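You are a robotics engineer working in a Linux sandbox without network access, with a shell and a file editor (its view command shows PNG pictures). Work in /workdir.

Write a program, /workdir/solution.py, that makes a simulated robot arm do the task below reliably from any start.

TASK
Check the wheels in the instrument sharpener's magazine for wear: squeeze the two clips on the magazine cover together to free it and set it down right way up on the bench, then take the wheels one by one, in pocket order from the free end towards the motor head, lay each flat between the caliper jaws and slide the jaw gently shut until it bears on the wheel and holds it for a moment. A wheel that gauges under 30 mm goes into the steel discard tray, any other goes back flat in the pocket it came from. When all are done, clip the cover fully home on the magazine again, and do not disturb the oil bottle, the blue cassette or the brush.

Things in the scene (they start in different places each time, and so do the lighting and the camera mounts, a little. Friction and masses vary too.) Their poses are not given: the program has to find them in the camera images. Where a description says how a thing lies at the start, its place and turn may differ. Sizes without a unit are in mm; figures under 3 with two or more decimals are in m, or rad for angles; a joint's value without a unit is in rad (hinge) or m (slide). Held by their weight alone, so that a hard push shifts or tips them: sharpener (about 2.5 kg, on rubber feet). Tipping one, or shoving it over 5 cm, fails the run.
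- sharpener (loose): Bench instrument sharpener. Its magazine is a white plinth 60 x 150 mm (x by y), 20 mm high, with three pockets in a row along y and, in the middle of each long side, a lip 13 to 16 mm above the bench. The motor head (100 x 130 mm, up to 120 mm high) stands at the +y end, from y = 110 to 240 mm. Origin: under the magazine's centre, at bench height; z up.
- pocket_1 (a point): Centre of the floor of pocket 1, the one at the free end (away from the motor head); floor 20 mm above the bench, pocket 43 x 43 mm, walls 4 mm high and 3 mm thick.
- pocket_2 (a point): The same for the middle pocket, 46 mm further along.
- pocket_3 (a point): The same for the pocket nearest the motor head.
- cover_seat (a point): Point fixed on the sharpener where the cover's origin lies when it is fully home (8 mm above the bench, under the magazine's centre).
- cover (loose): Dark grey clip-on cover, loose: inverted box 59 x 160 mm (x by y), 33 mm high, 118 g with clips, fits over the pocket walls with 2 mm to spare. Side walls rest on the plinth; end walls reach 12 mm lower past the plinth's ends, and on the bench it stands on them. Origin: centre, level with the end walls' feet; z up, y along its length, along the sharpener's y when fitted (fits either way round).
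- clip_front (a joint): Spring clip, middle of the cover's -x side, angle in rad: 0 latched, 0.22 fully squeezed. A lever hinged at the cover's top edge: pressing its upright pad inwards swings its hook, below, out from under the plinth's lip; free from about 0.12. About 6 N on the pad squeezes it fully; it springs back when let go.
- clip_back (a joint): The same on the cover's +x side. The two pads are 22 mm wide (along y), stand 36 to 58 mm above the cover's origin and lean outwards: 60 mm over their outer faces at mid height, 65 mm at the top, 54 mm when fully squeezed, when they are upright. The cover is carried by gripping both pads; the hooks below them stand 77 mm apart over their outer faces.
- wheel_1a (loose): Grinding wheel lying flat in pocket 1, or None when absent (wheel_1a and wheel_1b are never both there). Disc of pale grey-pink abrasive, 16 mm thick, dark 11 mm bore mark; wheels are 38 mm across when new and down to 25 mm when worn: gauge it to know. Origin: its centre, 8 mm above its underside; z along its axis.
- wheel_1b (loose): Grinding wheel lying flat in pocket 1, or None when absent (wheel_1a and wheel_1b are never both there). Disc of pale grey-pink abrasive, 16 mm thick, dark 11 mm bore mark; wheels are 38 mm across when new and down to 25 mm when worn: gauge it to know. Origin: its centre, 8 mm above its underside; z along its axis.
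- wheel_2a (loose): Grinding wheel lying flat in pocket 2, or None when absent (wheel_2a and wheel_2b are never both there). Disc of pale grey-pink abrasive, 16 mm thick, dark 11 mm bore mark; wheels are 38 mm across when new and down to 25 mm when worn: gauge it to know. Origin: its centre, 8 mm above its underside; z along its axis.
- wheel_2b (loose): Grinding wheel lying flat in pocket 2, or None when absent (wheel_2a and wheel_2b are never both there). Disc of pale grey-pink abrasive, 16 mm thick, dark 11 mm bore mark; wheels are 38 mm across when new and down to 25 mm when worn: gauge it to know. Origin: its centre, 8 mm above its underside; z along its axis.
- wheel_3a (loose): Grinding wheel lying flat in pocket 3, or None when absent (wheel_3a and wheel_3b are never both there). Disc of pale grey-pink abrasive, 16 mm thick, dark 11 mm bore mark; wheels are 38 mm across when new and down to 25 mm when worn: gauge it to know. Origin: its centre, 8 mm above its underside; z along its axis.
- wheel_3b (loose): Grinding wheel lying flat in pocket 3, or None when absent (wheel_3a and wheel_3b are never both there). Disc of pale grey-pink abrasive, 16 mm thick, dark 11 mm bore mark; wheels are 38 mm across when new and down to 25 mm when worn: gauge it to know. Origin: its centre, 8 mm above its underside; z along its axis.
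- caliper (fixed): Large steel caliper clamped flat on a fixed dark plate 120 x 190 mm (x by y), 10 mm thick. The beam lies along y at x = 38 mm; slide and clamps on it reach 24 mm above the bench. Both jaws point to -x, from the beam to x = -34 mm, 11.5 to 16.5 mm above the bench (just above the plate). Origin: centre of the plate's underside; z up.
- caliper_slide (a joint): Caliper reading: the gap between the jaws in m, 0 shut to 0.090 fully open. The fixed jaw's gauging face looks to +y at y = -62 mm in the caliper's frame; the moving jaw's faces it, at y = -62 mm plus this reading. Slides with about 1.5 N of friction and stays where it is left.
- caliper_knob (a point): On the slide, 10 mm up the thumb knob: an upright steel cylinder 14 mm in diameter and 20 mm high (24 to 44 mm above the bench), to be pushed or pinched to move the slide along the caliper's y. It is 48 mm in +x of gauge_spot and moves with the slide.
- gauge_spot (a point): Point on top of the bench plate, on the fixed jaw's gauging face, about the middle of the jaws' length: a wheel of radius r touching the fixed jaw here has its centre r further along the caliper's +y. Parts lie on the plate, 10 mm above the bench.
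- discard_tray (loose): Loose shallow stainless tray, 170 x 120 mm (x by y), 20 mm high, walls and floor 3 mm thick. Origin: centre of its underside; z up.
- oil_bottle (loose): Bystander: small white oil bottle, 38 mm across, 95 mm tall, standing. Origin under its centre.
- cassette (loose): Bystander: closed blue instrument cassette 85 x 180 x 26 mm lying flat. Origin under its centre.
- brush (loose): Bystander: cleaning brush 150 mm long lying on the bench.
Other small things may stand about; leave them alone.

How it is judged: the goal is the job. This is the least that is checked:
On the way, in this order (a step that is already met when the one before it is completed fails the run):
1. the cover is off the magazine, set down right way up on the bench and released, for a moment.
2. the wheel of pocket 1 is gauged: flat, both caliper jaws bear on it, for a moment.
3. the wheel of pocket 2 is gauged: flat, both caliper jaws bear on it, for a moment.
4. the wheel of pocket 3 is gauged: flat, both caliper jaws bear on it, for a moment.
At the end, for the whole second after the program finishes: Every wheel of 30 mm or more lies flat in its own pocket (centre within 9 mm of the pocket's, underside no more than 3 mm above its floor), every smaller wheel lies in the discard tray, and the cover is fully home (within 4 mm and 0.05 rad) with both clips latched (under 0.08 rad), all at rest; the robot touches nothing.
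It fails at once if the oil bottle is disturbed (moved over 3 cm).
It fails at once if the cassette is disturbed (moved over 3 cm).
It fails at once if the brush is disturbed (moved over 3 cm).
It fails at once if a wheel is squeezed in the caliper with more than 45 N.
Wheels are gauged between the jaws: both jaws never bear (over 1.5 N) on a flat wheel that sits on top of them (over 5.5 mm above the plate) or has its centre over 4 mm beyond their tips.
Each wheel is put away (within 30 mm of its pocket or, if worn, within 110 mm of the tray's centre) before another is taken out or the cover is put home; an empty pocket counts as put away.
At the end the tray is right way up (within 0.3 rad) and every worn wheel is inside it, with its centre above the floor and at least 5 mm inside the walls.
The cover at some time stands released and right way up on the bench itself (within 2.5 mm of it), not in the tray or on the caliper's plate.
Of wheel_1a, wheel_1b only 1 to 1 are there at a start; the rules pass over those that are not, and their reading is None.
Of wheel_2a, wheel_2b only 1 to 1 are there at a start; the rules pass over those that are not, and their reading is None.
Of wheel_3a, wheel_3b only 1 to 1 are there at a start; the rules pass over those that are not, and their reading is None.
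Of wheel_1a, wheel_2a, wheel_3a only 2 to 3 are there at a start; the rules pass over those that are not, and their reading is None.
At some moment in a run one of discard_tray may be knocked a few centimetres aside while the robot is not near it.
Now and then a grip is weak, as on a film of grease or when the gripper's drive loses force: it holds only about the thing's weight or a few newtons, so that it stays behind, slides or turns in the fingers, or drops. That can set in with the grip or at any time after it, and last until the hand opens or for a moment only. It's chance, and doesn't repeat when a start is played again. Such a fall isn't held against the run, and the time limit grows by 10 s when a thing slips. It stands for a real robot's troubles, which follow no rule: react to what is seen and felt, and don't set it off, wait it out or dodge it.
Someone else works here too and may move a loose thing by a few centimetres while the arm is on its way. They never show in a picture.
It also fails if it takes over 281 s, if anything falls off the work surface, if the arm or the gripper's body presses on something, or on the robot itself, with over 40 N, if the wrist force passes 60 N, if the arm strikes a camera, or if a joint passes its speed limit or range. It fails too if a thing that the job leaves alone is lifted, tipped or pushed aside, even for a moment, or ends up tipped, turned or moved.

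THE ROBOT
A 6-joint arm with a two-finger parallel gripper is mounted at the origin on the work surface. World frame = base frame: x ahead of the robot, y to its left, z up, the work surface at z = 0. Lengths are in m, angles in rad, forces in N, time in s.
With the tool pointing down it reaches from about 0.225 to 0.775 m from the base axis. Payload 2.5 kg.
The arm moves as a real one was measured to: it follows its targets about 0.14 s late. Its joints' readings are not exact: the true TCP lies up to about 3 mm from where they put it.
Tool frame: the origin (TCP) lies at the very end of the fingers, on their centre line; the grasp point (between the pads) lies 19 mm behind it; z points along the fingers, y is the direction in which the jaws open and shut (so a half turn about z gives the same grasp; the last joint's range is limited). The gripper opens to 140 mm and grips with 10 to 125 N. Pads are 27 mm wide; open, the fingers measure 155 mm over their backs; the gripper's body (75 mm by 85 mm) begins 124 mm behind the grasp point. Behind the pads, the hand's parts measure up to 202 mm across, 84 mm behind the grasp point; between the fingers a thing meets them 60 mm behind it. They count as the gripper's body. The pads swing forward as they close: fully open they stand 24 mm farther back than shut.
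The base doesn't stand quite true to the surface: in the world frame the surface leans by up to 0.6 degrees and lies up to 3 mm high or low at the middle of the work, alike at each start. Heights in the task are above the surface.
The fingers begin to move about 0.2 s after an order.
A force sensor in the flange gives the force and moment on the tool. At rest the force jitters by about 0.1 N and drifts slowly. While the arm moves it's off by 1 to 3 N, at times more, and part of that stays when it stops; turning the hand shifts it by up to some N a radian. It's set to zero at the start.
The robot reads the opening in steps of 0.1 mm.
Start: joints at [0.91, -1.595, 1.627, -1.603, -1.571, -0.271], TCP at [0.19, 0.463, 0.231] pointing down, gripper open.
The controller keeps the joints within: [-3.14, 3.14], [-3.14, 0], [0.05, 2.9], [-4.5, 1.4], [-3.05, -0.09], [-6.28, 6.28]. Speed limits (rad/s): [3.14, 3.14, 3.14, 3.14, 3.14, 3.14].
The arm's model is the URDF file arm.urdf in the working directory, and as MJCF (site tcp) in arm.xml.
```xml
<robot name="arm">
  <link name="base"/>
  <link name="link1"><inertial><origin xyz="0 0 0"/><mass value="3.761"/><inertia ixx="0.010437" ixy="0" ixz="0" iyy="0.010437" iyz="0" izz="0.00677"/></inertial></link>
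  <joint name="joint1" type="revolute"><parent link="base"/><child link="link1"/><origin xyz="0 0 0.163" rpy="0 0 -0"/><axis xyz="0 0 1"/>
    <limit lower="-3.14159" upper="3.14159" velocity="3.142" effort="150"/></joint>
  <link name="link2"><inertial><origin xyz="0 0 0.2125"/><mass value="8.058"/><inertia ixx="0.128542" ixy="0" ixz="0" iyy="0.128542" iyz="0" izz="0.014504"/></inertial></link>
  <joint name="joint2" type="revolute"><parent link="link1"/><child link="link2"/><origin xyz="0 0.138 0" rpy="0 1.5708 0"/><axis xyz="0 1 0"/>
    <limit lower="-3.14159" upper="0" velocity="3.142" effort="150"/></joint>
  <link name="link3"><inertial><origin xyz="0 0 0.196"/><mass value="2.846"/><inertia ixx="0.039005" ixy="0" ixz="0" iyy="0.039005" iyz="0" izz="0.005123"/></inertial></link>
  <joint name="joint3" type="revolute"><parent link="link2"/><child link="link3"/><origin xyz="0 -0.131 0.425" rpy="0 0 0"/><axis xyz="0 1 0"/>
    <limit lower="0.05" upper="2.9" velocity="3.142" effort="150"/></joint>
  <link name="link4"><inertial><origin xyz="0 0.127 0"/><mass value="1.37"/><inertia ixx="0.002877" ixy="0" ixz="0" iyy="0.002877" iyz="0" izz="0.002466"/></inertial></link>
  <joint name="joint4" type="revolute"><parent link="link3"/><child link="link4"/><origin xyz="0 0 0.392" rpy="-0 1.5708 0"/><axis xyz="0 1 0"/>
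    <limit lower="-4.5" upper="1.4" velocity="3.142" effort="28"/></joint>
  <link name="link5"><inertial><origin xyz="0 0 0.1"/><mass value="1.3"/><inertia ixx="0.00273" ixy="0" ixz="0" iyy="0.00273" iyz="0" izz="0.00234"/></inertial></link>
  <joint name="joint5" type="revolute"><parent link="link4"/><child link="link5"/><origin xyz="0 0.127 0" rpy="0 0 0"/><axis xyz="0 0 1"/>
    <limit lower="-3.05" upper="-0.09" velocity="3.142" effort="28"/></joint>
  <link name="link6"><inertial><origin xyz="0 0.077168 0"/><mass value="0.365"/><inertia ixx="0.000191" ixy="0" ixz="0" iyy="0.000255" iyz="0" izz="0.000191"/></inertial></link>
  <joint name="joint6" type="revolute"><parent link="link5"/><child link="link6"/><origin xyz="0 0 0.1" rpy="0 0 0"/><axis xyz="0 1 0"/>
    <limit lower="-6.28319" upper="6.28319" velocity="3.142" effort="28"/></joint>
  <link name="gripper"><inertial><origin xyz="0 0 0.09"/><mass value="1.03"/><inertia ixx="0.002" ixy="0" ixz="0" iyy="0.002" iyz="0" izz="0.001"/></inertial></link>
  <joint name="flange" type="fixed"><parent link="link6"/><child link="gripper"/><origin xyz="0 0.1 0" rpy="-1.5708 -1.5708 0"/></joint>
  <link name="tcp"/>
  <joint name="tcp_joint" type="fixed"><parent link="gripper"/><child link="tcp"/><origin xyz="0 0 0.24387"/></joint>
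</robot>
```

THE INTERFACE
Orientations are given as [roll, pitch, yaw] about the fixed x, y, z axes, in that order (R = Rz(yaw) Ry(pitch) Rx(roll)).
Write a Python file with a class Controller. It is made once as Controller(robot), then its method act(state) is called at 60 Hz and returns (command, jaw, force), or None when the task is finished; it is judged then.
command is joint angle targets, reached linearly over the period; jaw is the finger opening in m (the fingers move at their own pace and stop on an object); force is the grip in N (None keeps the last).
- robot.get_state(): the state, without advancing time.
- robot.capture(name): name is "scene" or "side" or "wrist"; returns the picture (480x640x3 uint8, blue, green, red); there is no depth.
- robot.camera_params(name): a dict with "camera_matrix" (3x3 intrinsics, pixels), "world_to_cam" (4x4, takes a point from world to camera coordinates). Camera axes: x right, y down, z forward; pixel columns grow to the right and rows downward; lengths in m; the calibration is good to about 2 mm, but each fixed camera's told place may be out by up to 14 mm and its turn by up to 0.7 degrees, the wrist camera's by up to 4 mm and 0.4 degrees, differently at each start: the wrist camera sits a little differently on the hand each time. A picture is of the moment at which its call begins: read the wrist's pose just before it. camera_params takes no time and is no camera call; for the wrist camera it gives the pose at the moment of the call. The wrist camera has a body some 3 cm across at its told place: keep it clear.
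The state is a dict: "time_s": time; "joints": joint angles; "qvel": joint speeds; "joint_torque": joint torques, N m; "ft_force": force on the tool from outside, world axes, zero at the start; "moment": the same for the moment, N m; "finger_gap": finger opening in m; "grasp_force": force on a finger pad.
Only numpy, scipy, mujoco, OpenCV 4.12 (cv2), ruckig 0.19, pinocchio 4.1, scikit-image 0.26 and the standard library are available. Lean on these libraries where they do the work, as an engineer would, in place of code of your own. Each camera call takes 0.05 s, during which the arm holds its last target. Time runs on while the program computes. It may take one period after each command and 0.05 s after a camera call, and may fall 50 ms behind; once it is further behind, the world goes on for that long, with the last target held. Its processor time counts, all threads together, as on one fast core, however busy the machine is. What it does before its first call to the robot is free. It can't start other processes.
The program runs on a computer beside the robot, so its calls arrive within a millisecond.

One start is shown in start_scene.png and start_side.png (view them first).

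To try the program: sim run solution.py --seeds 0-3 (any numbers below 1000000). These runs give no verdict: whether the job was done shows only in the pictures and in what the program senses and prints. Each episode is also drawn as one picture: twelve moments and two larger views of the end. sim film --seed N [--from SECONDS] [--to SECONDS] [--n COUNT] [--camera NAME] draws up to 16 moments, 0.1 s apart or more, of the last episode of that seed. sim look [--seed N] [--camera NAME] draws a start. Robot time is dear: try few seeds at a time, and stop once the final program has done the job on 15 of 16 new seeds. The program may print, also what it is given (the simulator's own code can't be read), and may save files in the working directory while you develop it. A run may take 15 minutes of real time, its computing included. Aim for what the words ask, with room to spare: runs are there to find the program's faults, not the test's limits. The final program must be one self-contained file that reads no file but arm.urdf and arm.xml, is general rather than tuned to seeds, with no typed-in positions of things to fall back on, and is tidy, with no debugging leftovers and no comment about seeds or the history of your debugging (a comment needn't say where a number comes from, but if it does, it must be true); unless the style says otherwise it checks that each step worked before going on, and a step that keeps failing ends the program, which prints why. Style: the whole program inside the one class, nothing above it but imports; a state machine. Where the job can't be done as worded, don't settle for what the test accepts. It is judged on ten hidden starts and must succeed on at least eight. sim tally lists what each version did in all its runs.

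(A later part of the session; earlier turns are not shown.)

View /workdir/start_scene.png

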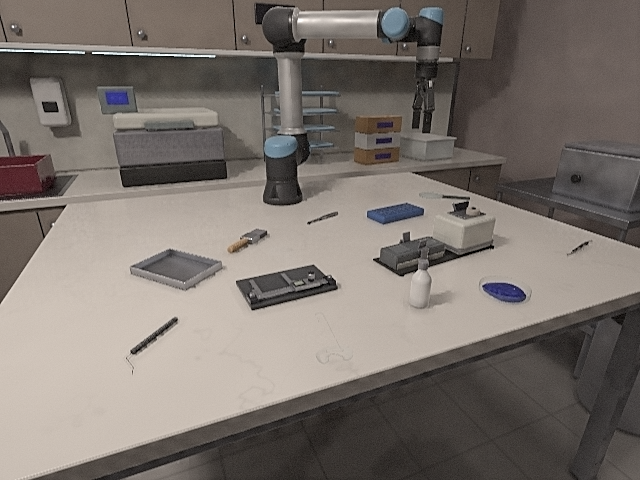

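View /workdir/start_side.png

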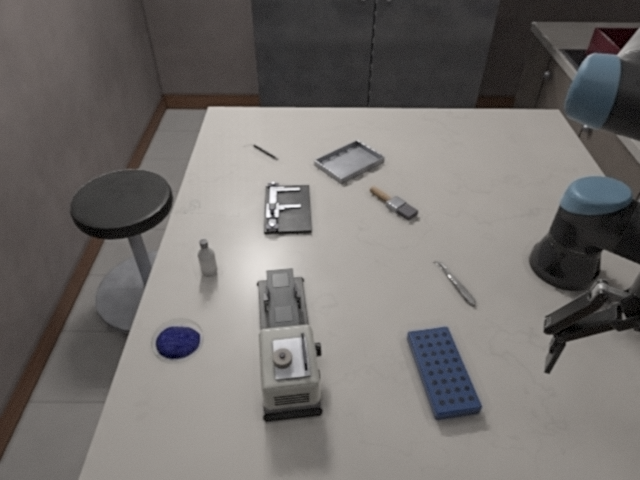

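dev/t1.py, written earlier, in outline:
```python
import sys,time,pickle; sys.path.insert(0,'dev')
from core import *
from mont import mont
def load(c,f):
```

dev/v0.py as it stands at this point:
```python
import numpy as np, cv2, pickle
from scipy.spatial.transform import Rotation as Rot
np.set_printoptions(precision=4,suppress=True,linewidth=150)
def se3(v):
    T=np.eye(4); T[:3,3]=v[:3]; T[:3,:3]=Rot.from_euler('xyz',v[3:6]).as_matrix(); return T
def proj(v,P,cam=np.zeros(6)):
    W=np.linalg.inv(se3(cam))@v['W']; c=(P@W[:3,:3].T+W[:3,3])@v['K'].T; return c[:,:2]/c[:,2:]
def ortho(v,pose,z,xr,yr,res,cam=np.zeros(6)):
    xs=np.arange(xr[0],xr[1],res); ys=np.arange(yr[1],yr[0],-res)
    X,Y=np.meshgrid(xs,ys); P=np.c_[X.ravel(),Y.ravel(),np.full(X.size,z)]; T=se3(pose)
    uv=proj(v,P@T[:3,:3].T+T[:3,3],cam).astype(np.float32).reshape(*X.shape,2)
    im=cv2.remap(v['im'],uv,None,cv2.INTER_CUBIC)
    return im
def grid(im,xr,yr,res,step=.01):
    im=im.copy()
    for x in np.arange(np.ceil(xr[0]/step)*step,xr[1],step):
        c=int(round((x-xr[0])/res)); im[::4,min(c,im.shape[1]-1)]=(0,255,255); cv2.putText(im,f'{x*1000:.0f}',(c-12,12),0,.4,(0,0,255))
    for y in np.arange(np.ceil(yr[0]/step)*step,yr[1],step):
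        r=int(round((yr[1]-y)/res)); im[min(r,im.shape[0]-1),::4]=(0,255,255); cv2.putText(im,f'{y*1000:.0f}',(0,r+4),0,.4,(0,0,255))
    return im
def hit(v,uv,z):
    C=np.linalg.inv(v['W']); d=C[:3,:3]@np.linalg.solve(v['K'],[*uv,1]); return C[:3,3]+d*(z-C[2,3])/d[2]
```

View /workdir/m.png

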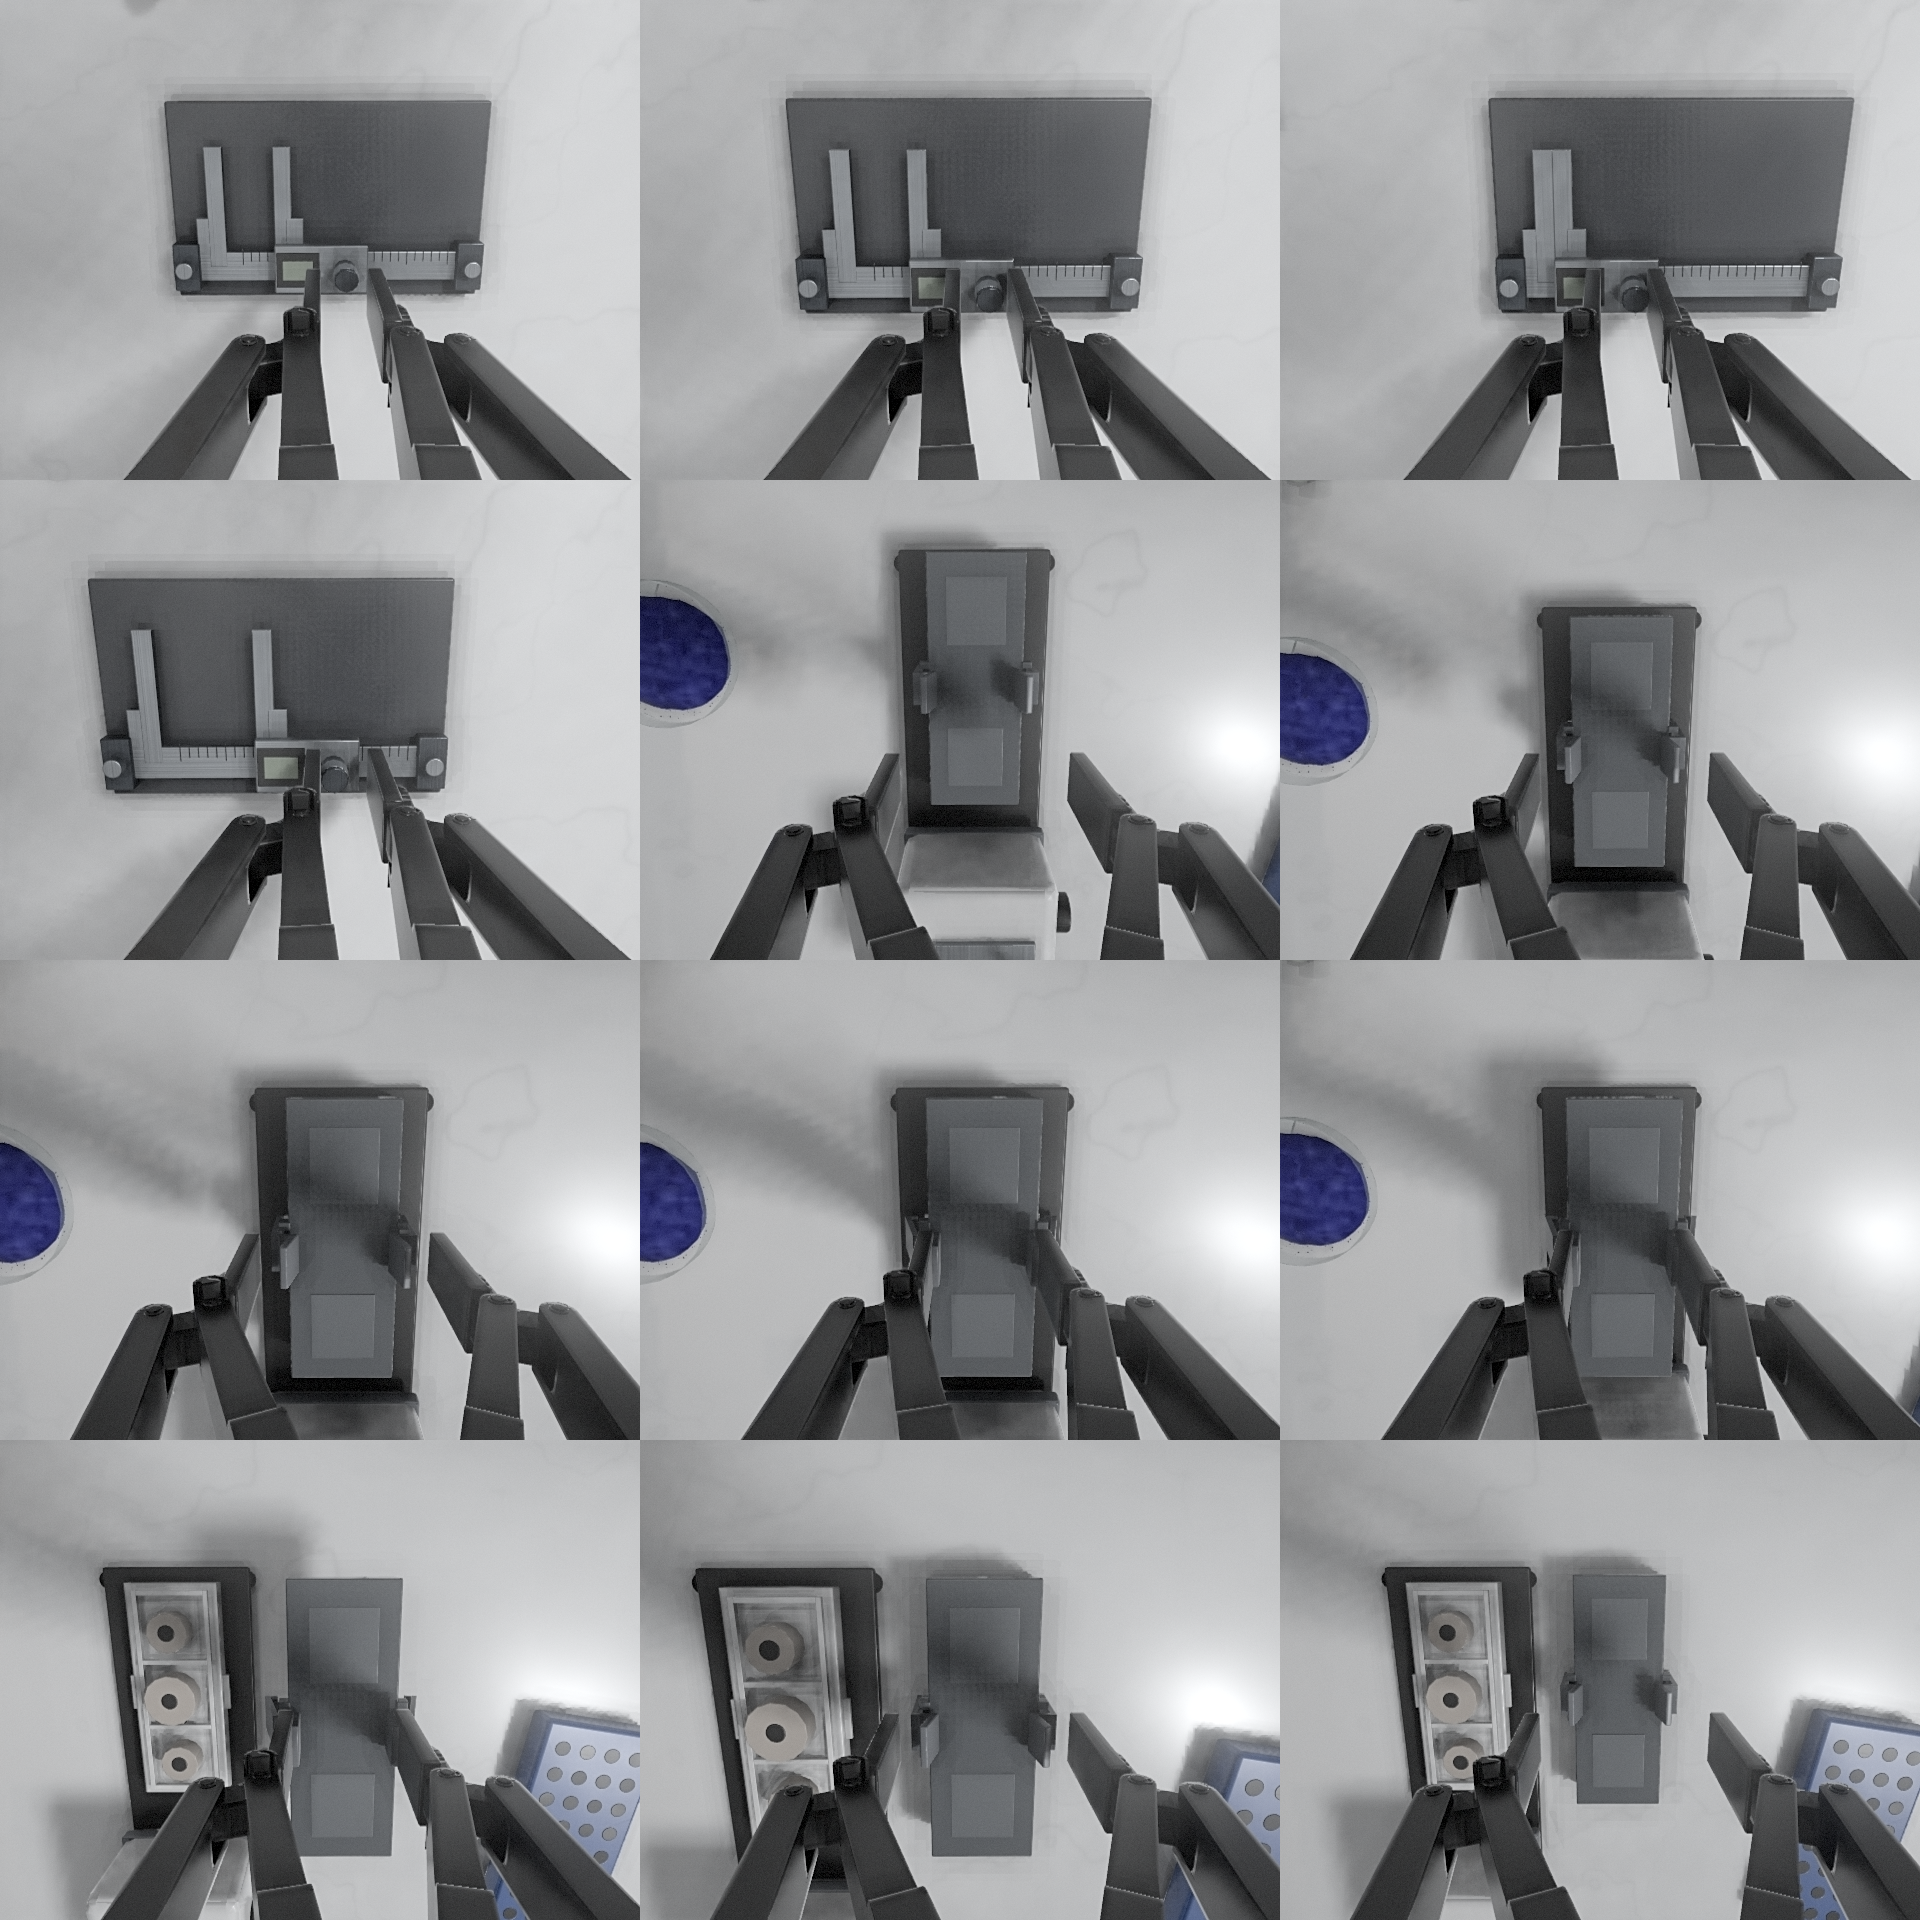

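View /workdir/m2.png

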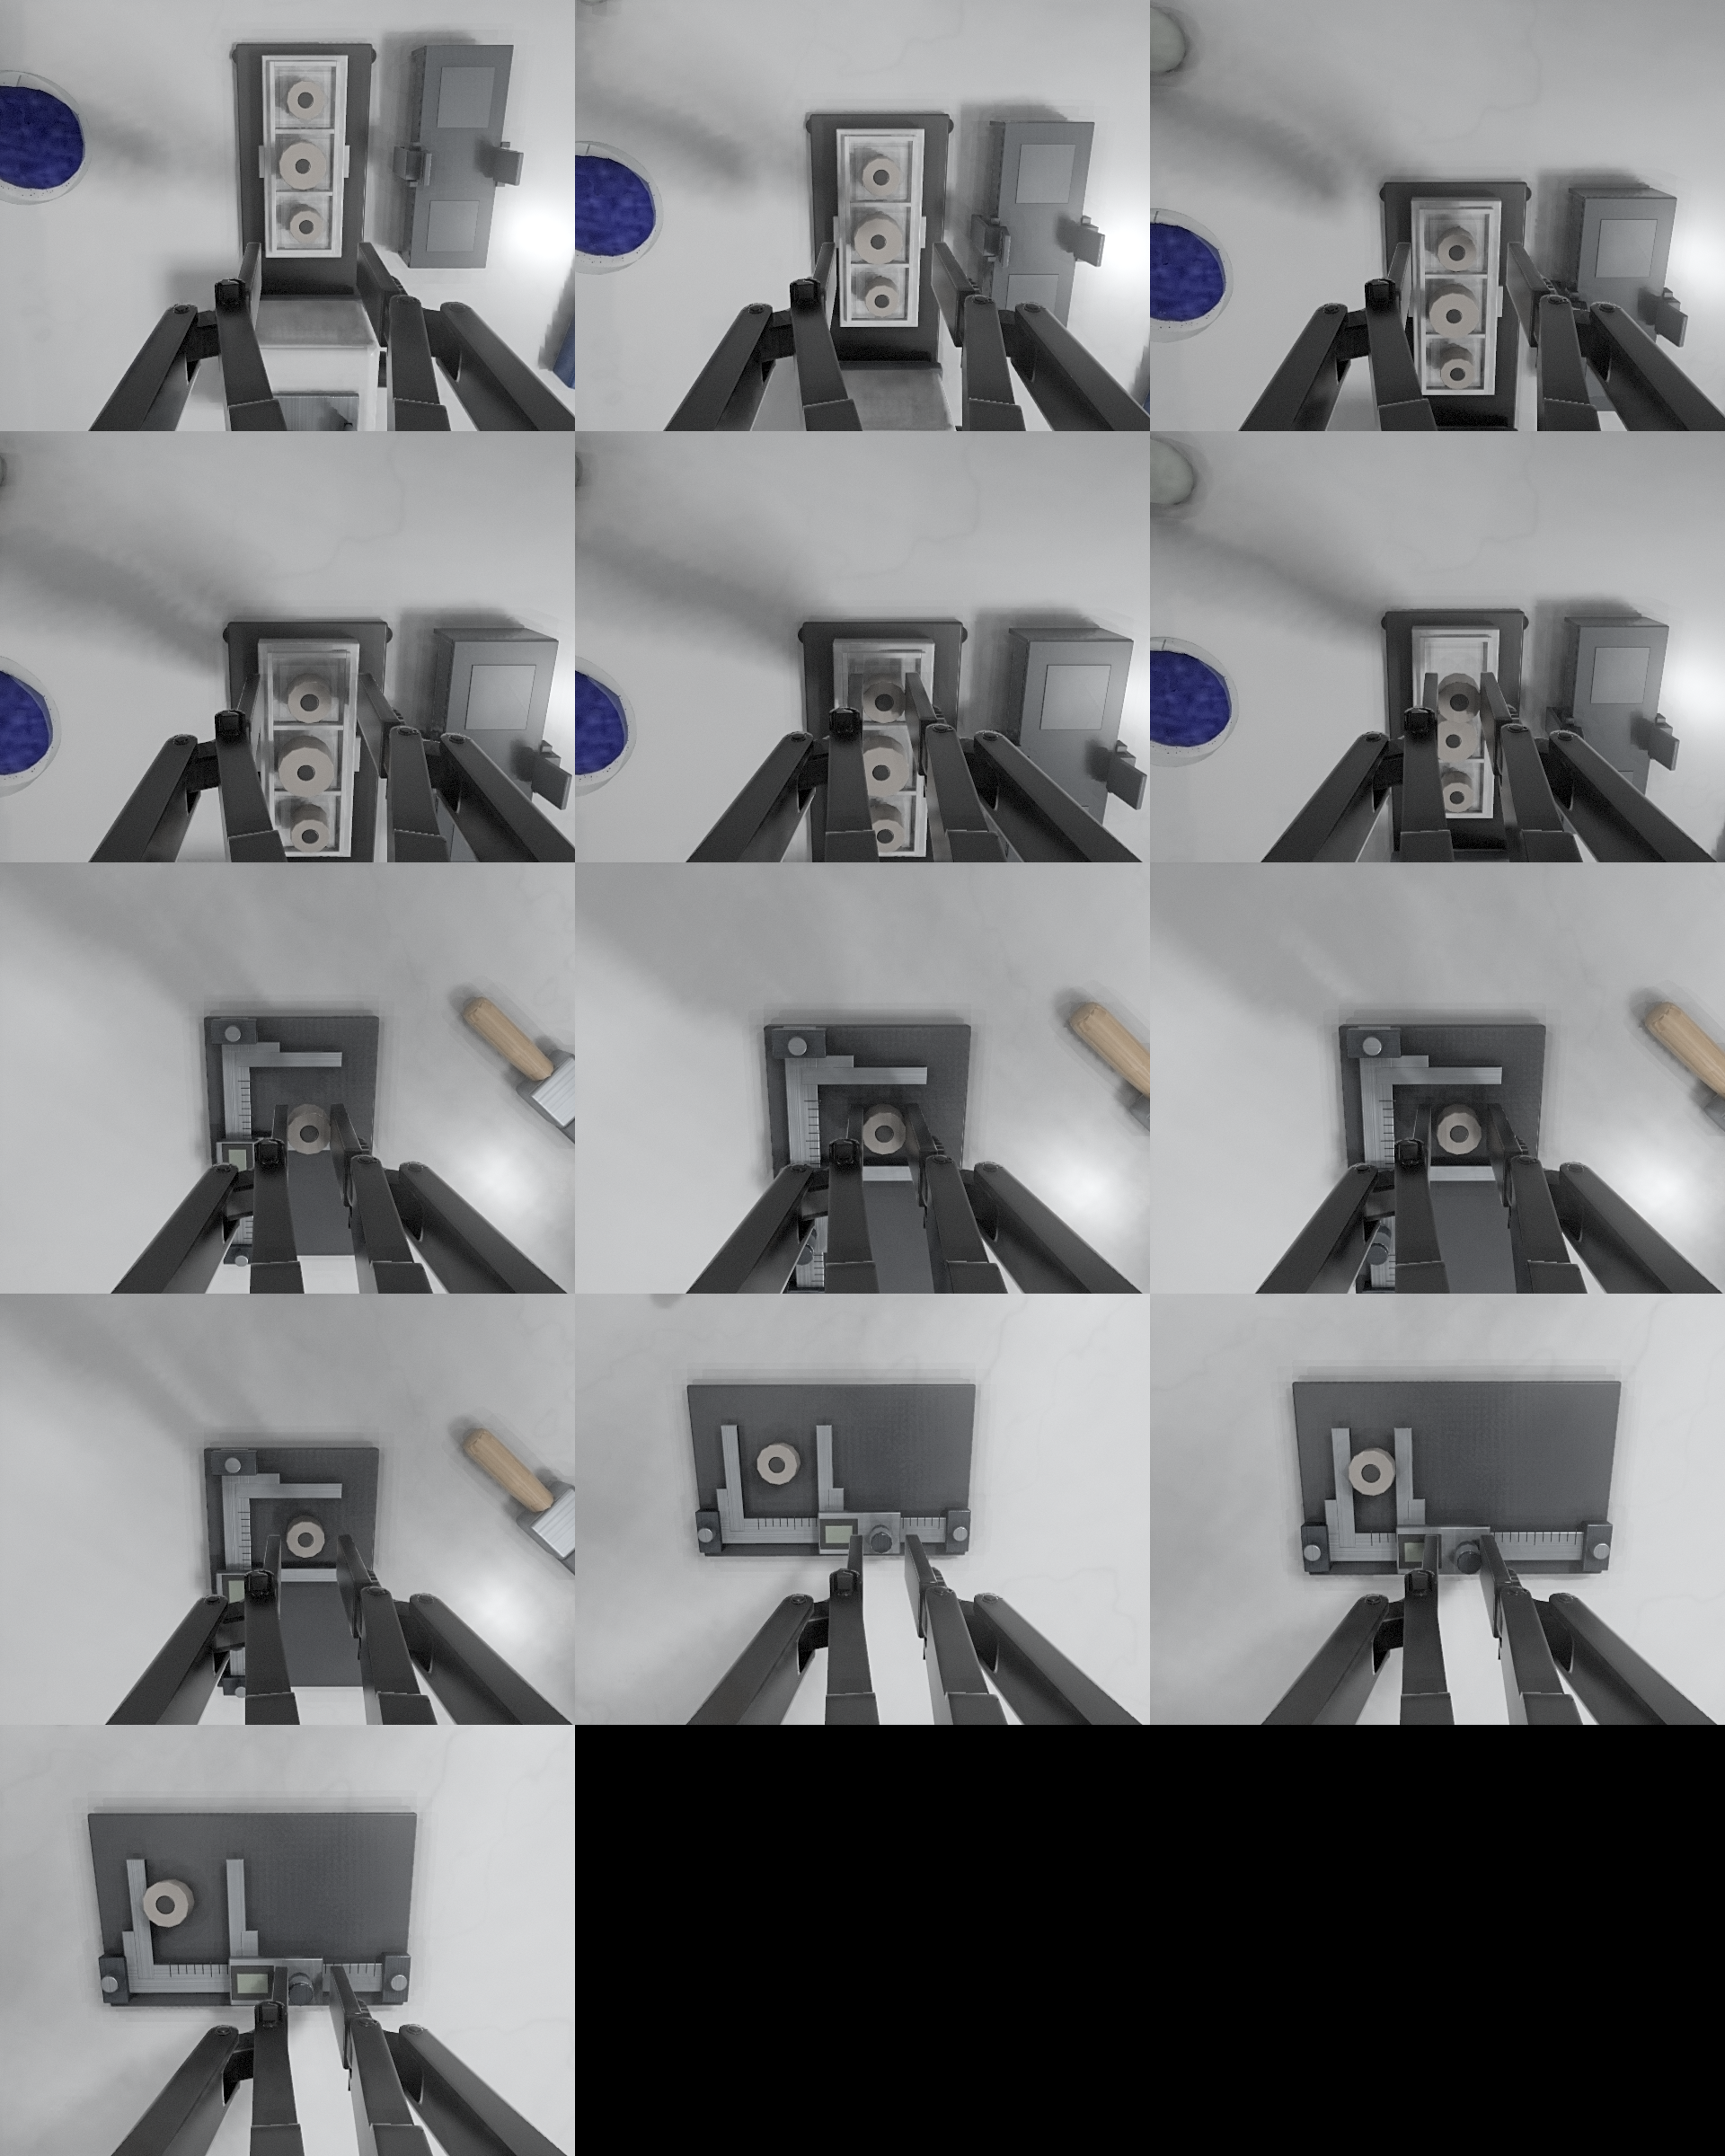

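```bash
cd /workdir; cat > dev/t3.py <<'E'
import sys; sys.path.insert(0,'dev')
from t1 import *
cv2.setNumThreads(1)
c=Controller(); c.mount=np.zeros(6); c.build_models(); V=load(c,'data/e0.pkl'); M=c.models
g=np.array([0.5197,-0.1383,-0.0029,0,0,0.051,0.0]); c.mount=np.array([ 0.0037,-0.0036,-0.0008,-0.001,0.0001,0.0027])
r=c.fit(M['frame'],V[1:6],g,[.01,.01,.004,.006,.006,.05,0],calibrate=True); cal=r.pose; c.mount=r.mount; print(cal,c.mount)
dz=.0099-c.place(cal,[-.02,.04,.01])[2]; c.mount[:3]+=V[3].camera[2,:3]*dz; cal[2]+=dz; print(dz)
S=[.01,.01,.004,0,0,.05,0]
for i,s in ((5,.03),(6,.03),(7,.03),(8,0.0),(9,.055),(24,.055),(27,.055),(28,.055),(29,.025),(30,.05)):
    q=c.fit(M['caliper'],[V[i]],cal+[0,0,0,0,0,0,s],S[:6]+[.004]); print(i,q.pose,round(q.quality,2))
g=np.array([0.6298,0.2193,-0.001,0,0,0.062,0])
pl=c.box(-30,30,-75,75,20,-1); pl=pl[np.abs(pl[:,1])>.02]
for i in (10,11,12,15,16,17,18,19,20,21):
    q=c.fit(M['base'],[V[i]],g,S); print(i,'base',q.pose[[0,1,2,5]],round(q.quality,2),end=' ')
    if i>14: q=c.fit(pl,[V[i]],g,S); print('plinth',q.pose[[0,1,2,5]],round(q.quality,2))
    else: q=c.fit(M['cover'],[V[i]],g+[0,0,.008,0,0,0,0],S); print('cover',q.pose[[0,1,2,5]],round(q.quality,2))
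for i in (16,17,18,19):
    q=c.fit(M['cover'],[V[i]],np.array([.52,.212,0,0,0,.062,0]),S); print(i,'cover',q.pose[[0,1,2,5]],round(q.quality,2))
p=c.fit(pl,V[18:21],g,S).pose; print(p)
import v0
def orth(i,p,z,xr=(-.06,.06),yr=(-.1,.12),res=.00025):
    v=dict(im=V[i].image,K=V[i].K,W=np.linalg.inv(V[i].camera)); return v0.grid(v0.ortho(v,p,z,xr,yr,res,c.mount),xr,yr,res)
cv2.imwrite('m.png',np.hstack([orth(18,p,.008),orth(18,p,.02),orth(18,p,.036),orth(10,p,.041)]))
cv2.imwrite('m2.png',np.hstack([cv2.resize(V[i].image[100:420,240:460],None,fx=3,fy=3,interpolation=cv2.INTER_CUBIC) for i in (12,13,23)]))
for i,uv in ((18,(322,112)),(18,(322,178)),(18,(100,300)),(18,(340,140)),(28,(213,185)),(23,(330,300)),(24,(470,180)),(24,(540,180))):
    b=V[i].image[uv[1]-1:uv[1]+2,uv[0]-1:uv[0]+2].mean((0,1)); print(i,b,(b[2]-b[0])/b.mean())
E
python3 dev/t3.py
```

View /workdir/m.png

View /workdir/m2.png

```text
[ 0.5197 -0.1383 -0.0029 -0.0011  0.0009  0.051   0.    ] [ 0.0038 -0.0037 -0.0008 -0.001   0.0001  0.0027]
0.0028177303503077473
5 [ 0.5197 -0.1383 -0.0001 -0.0011  0.0009  0.0508  0.03  ] 1.0
6 [ 0.5191 -0.1381  0.0005 -0.0011  0.0009  0.051   0.03  ] 0.99
7 [ 0.5188 -0.1381  0.0006 -0.0011  0.0009  0.051   0.03  ] 0.95
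8 [ 0.5189 -0.1381  0.0003 -0.0011  0.0009  0.0516  0.0005] 0.95
9 [ 0.5188 -0.1381  0.001  -0.0011  0.0009  0.0509  0.0522] 0.97
24 [ 0.5194 -0.1378  0.0002 -0.0011  0.0009  0.0512  0.0559] 0.92
27 [ 0.5194 -0.1377  0.0002 -0.0011  0.0009  0.0508  0.0522] 1.0
28 [ 0.5191 -0.1382  0.0007 -0.0011  0.0009  0.0508  0.0523] 1.0
29 [ 0.5189 -0.1381  0.0005 -0.0011  0.0009  0.0514  0.0261] 0.91
30 [ 0.5188 -0.1381  0.0008 -0.0011  0.0009  0.051   0.0472] 0.94
10 base [ 0.6299  0.2203 -0.0026  0.0636] 1.0 cover [0.6299 0.2193 0.0108 0.062 ] 1.0
11 base [ 0.6299  0.2202 -0.0025  0.0617] 1.0 cover [0.6298 0.2201 0.0092 0.0624] 0.94
12 base [ 0.6297  0.22   -0.0025  0.0621] 1.0 cover [0.6296 0.2201 0.0089 0.0619] 0.93
15 base [ 0.6305  0.2202 -0.0033  0.0625] 1.0 plinth [0.6296 0.2196 0.0027 0.0618] 1.0
16 base [ 0.6304  0.22   -0.0032  0.0616] 1.0 plinth [0.6292 0.2194 0.0026 0.0614] 1.0
17 base [ 0.6305  0.2202 -0.0032  0.0619] 1.0 plinth [0.6295 0.2196 0.0027 0.0614] 1.0
18 base [ 0.6299  0.2204 -0.0023  0.0627] 0.91 plinth [0.6299 0.2204 0.0018 0.0619] 1.0
19 base [ 0.6299  0.2201 -0.0022  0.0615] 0.98 plinth [0.6299 0.2198 0.0023 0.062 ] 1.0
20 base [ 0.6298  0.2207 -0.0027  0.0625] 0.98 plinth [0.6299 0.2196 0.0024 0.0622] 1.0
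21 base [ 0.6297  0.2205 -0.0022  0.061 ] 0.98 plinth [0.6298 0.2186 0.0029 0.0616] 0.95
16 cover [0.52   0.2129 0.0006 0.0617] 0.97
17 cover [0.5203 0.2132 0.0005 0.0616] 1.0
18 cover [ 0.518   0.2128 -0.0046  0.0633] 0.87
19 cover [ 0.5179  0.2125 -0.0041  0.0632] 0.9
[0.6298 0.22   0.0019 0.     0.     0.0625 0.    ]
18 [156.2222 159.7778 163.3333] 0.04450625869262866
18 [153.2222 157.5556 161.8889] 0.05500705218617766
18 [189.8889 189.     188.4444] -0.007638072855464076
18 [145.1111 144.8889 143.8889] -0.008450704225352155
28 [147.     150.4444 154.    ] 0.046517351710558694
23 [ 97.7778  99.8889 102.6667] 0.048834628190899114
24 [158.3333 157.3333 156.5556] -0.011294117647058963
24 [116.4444 134.6667 149.5556] 0.2479201331114808
```

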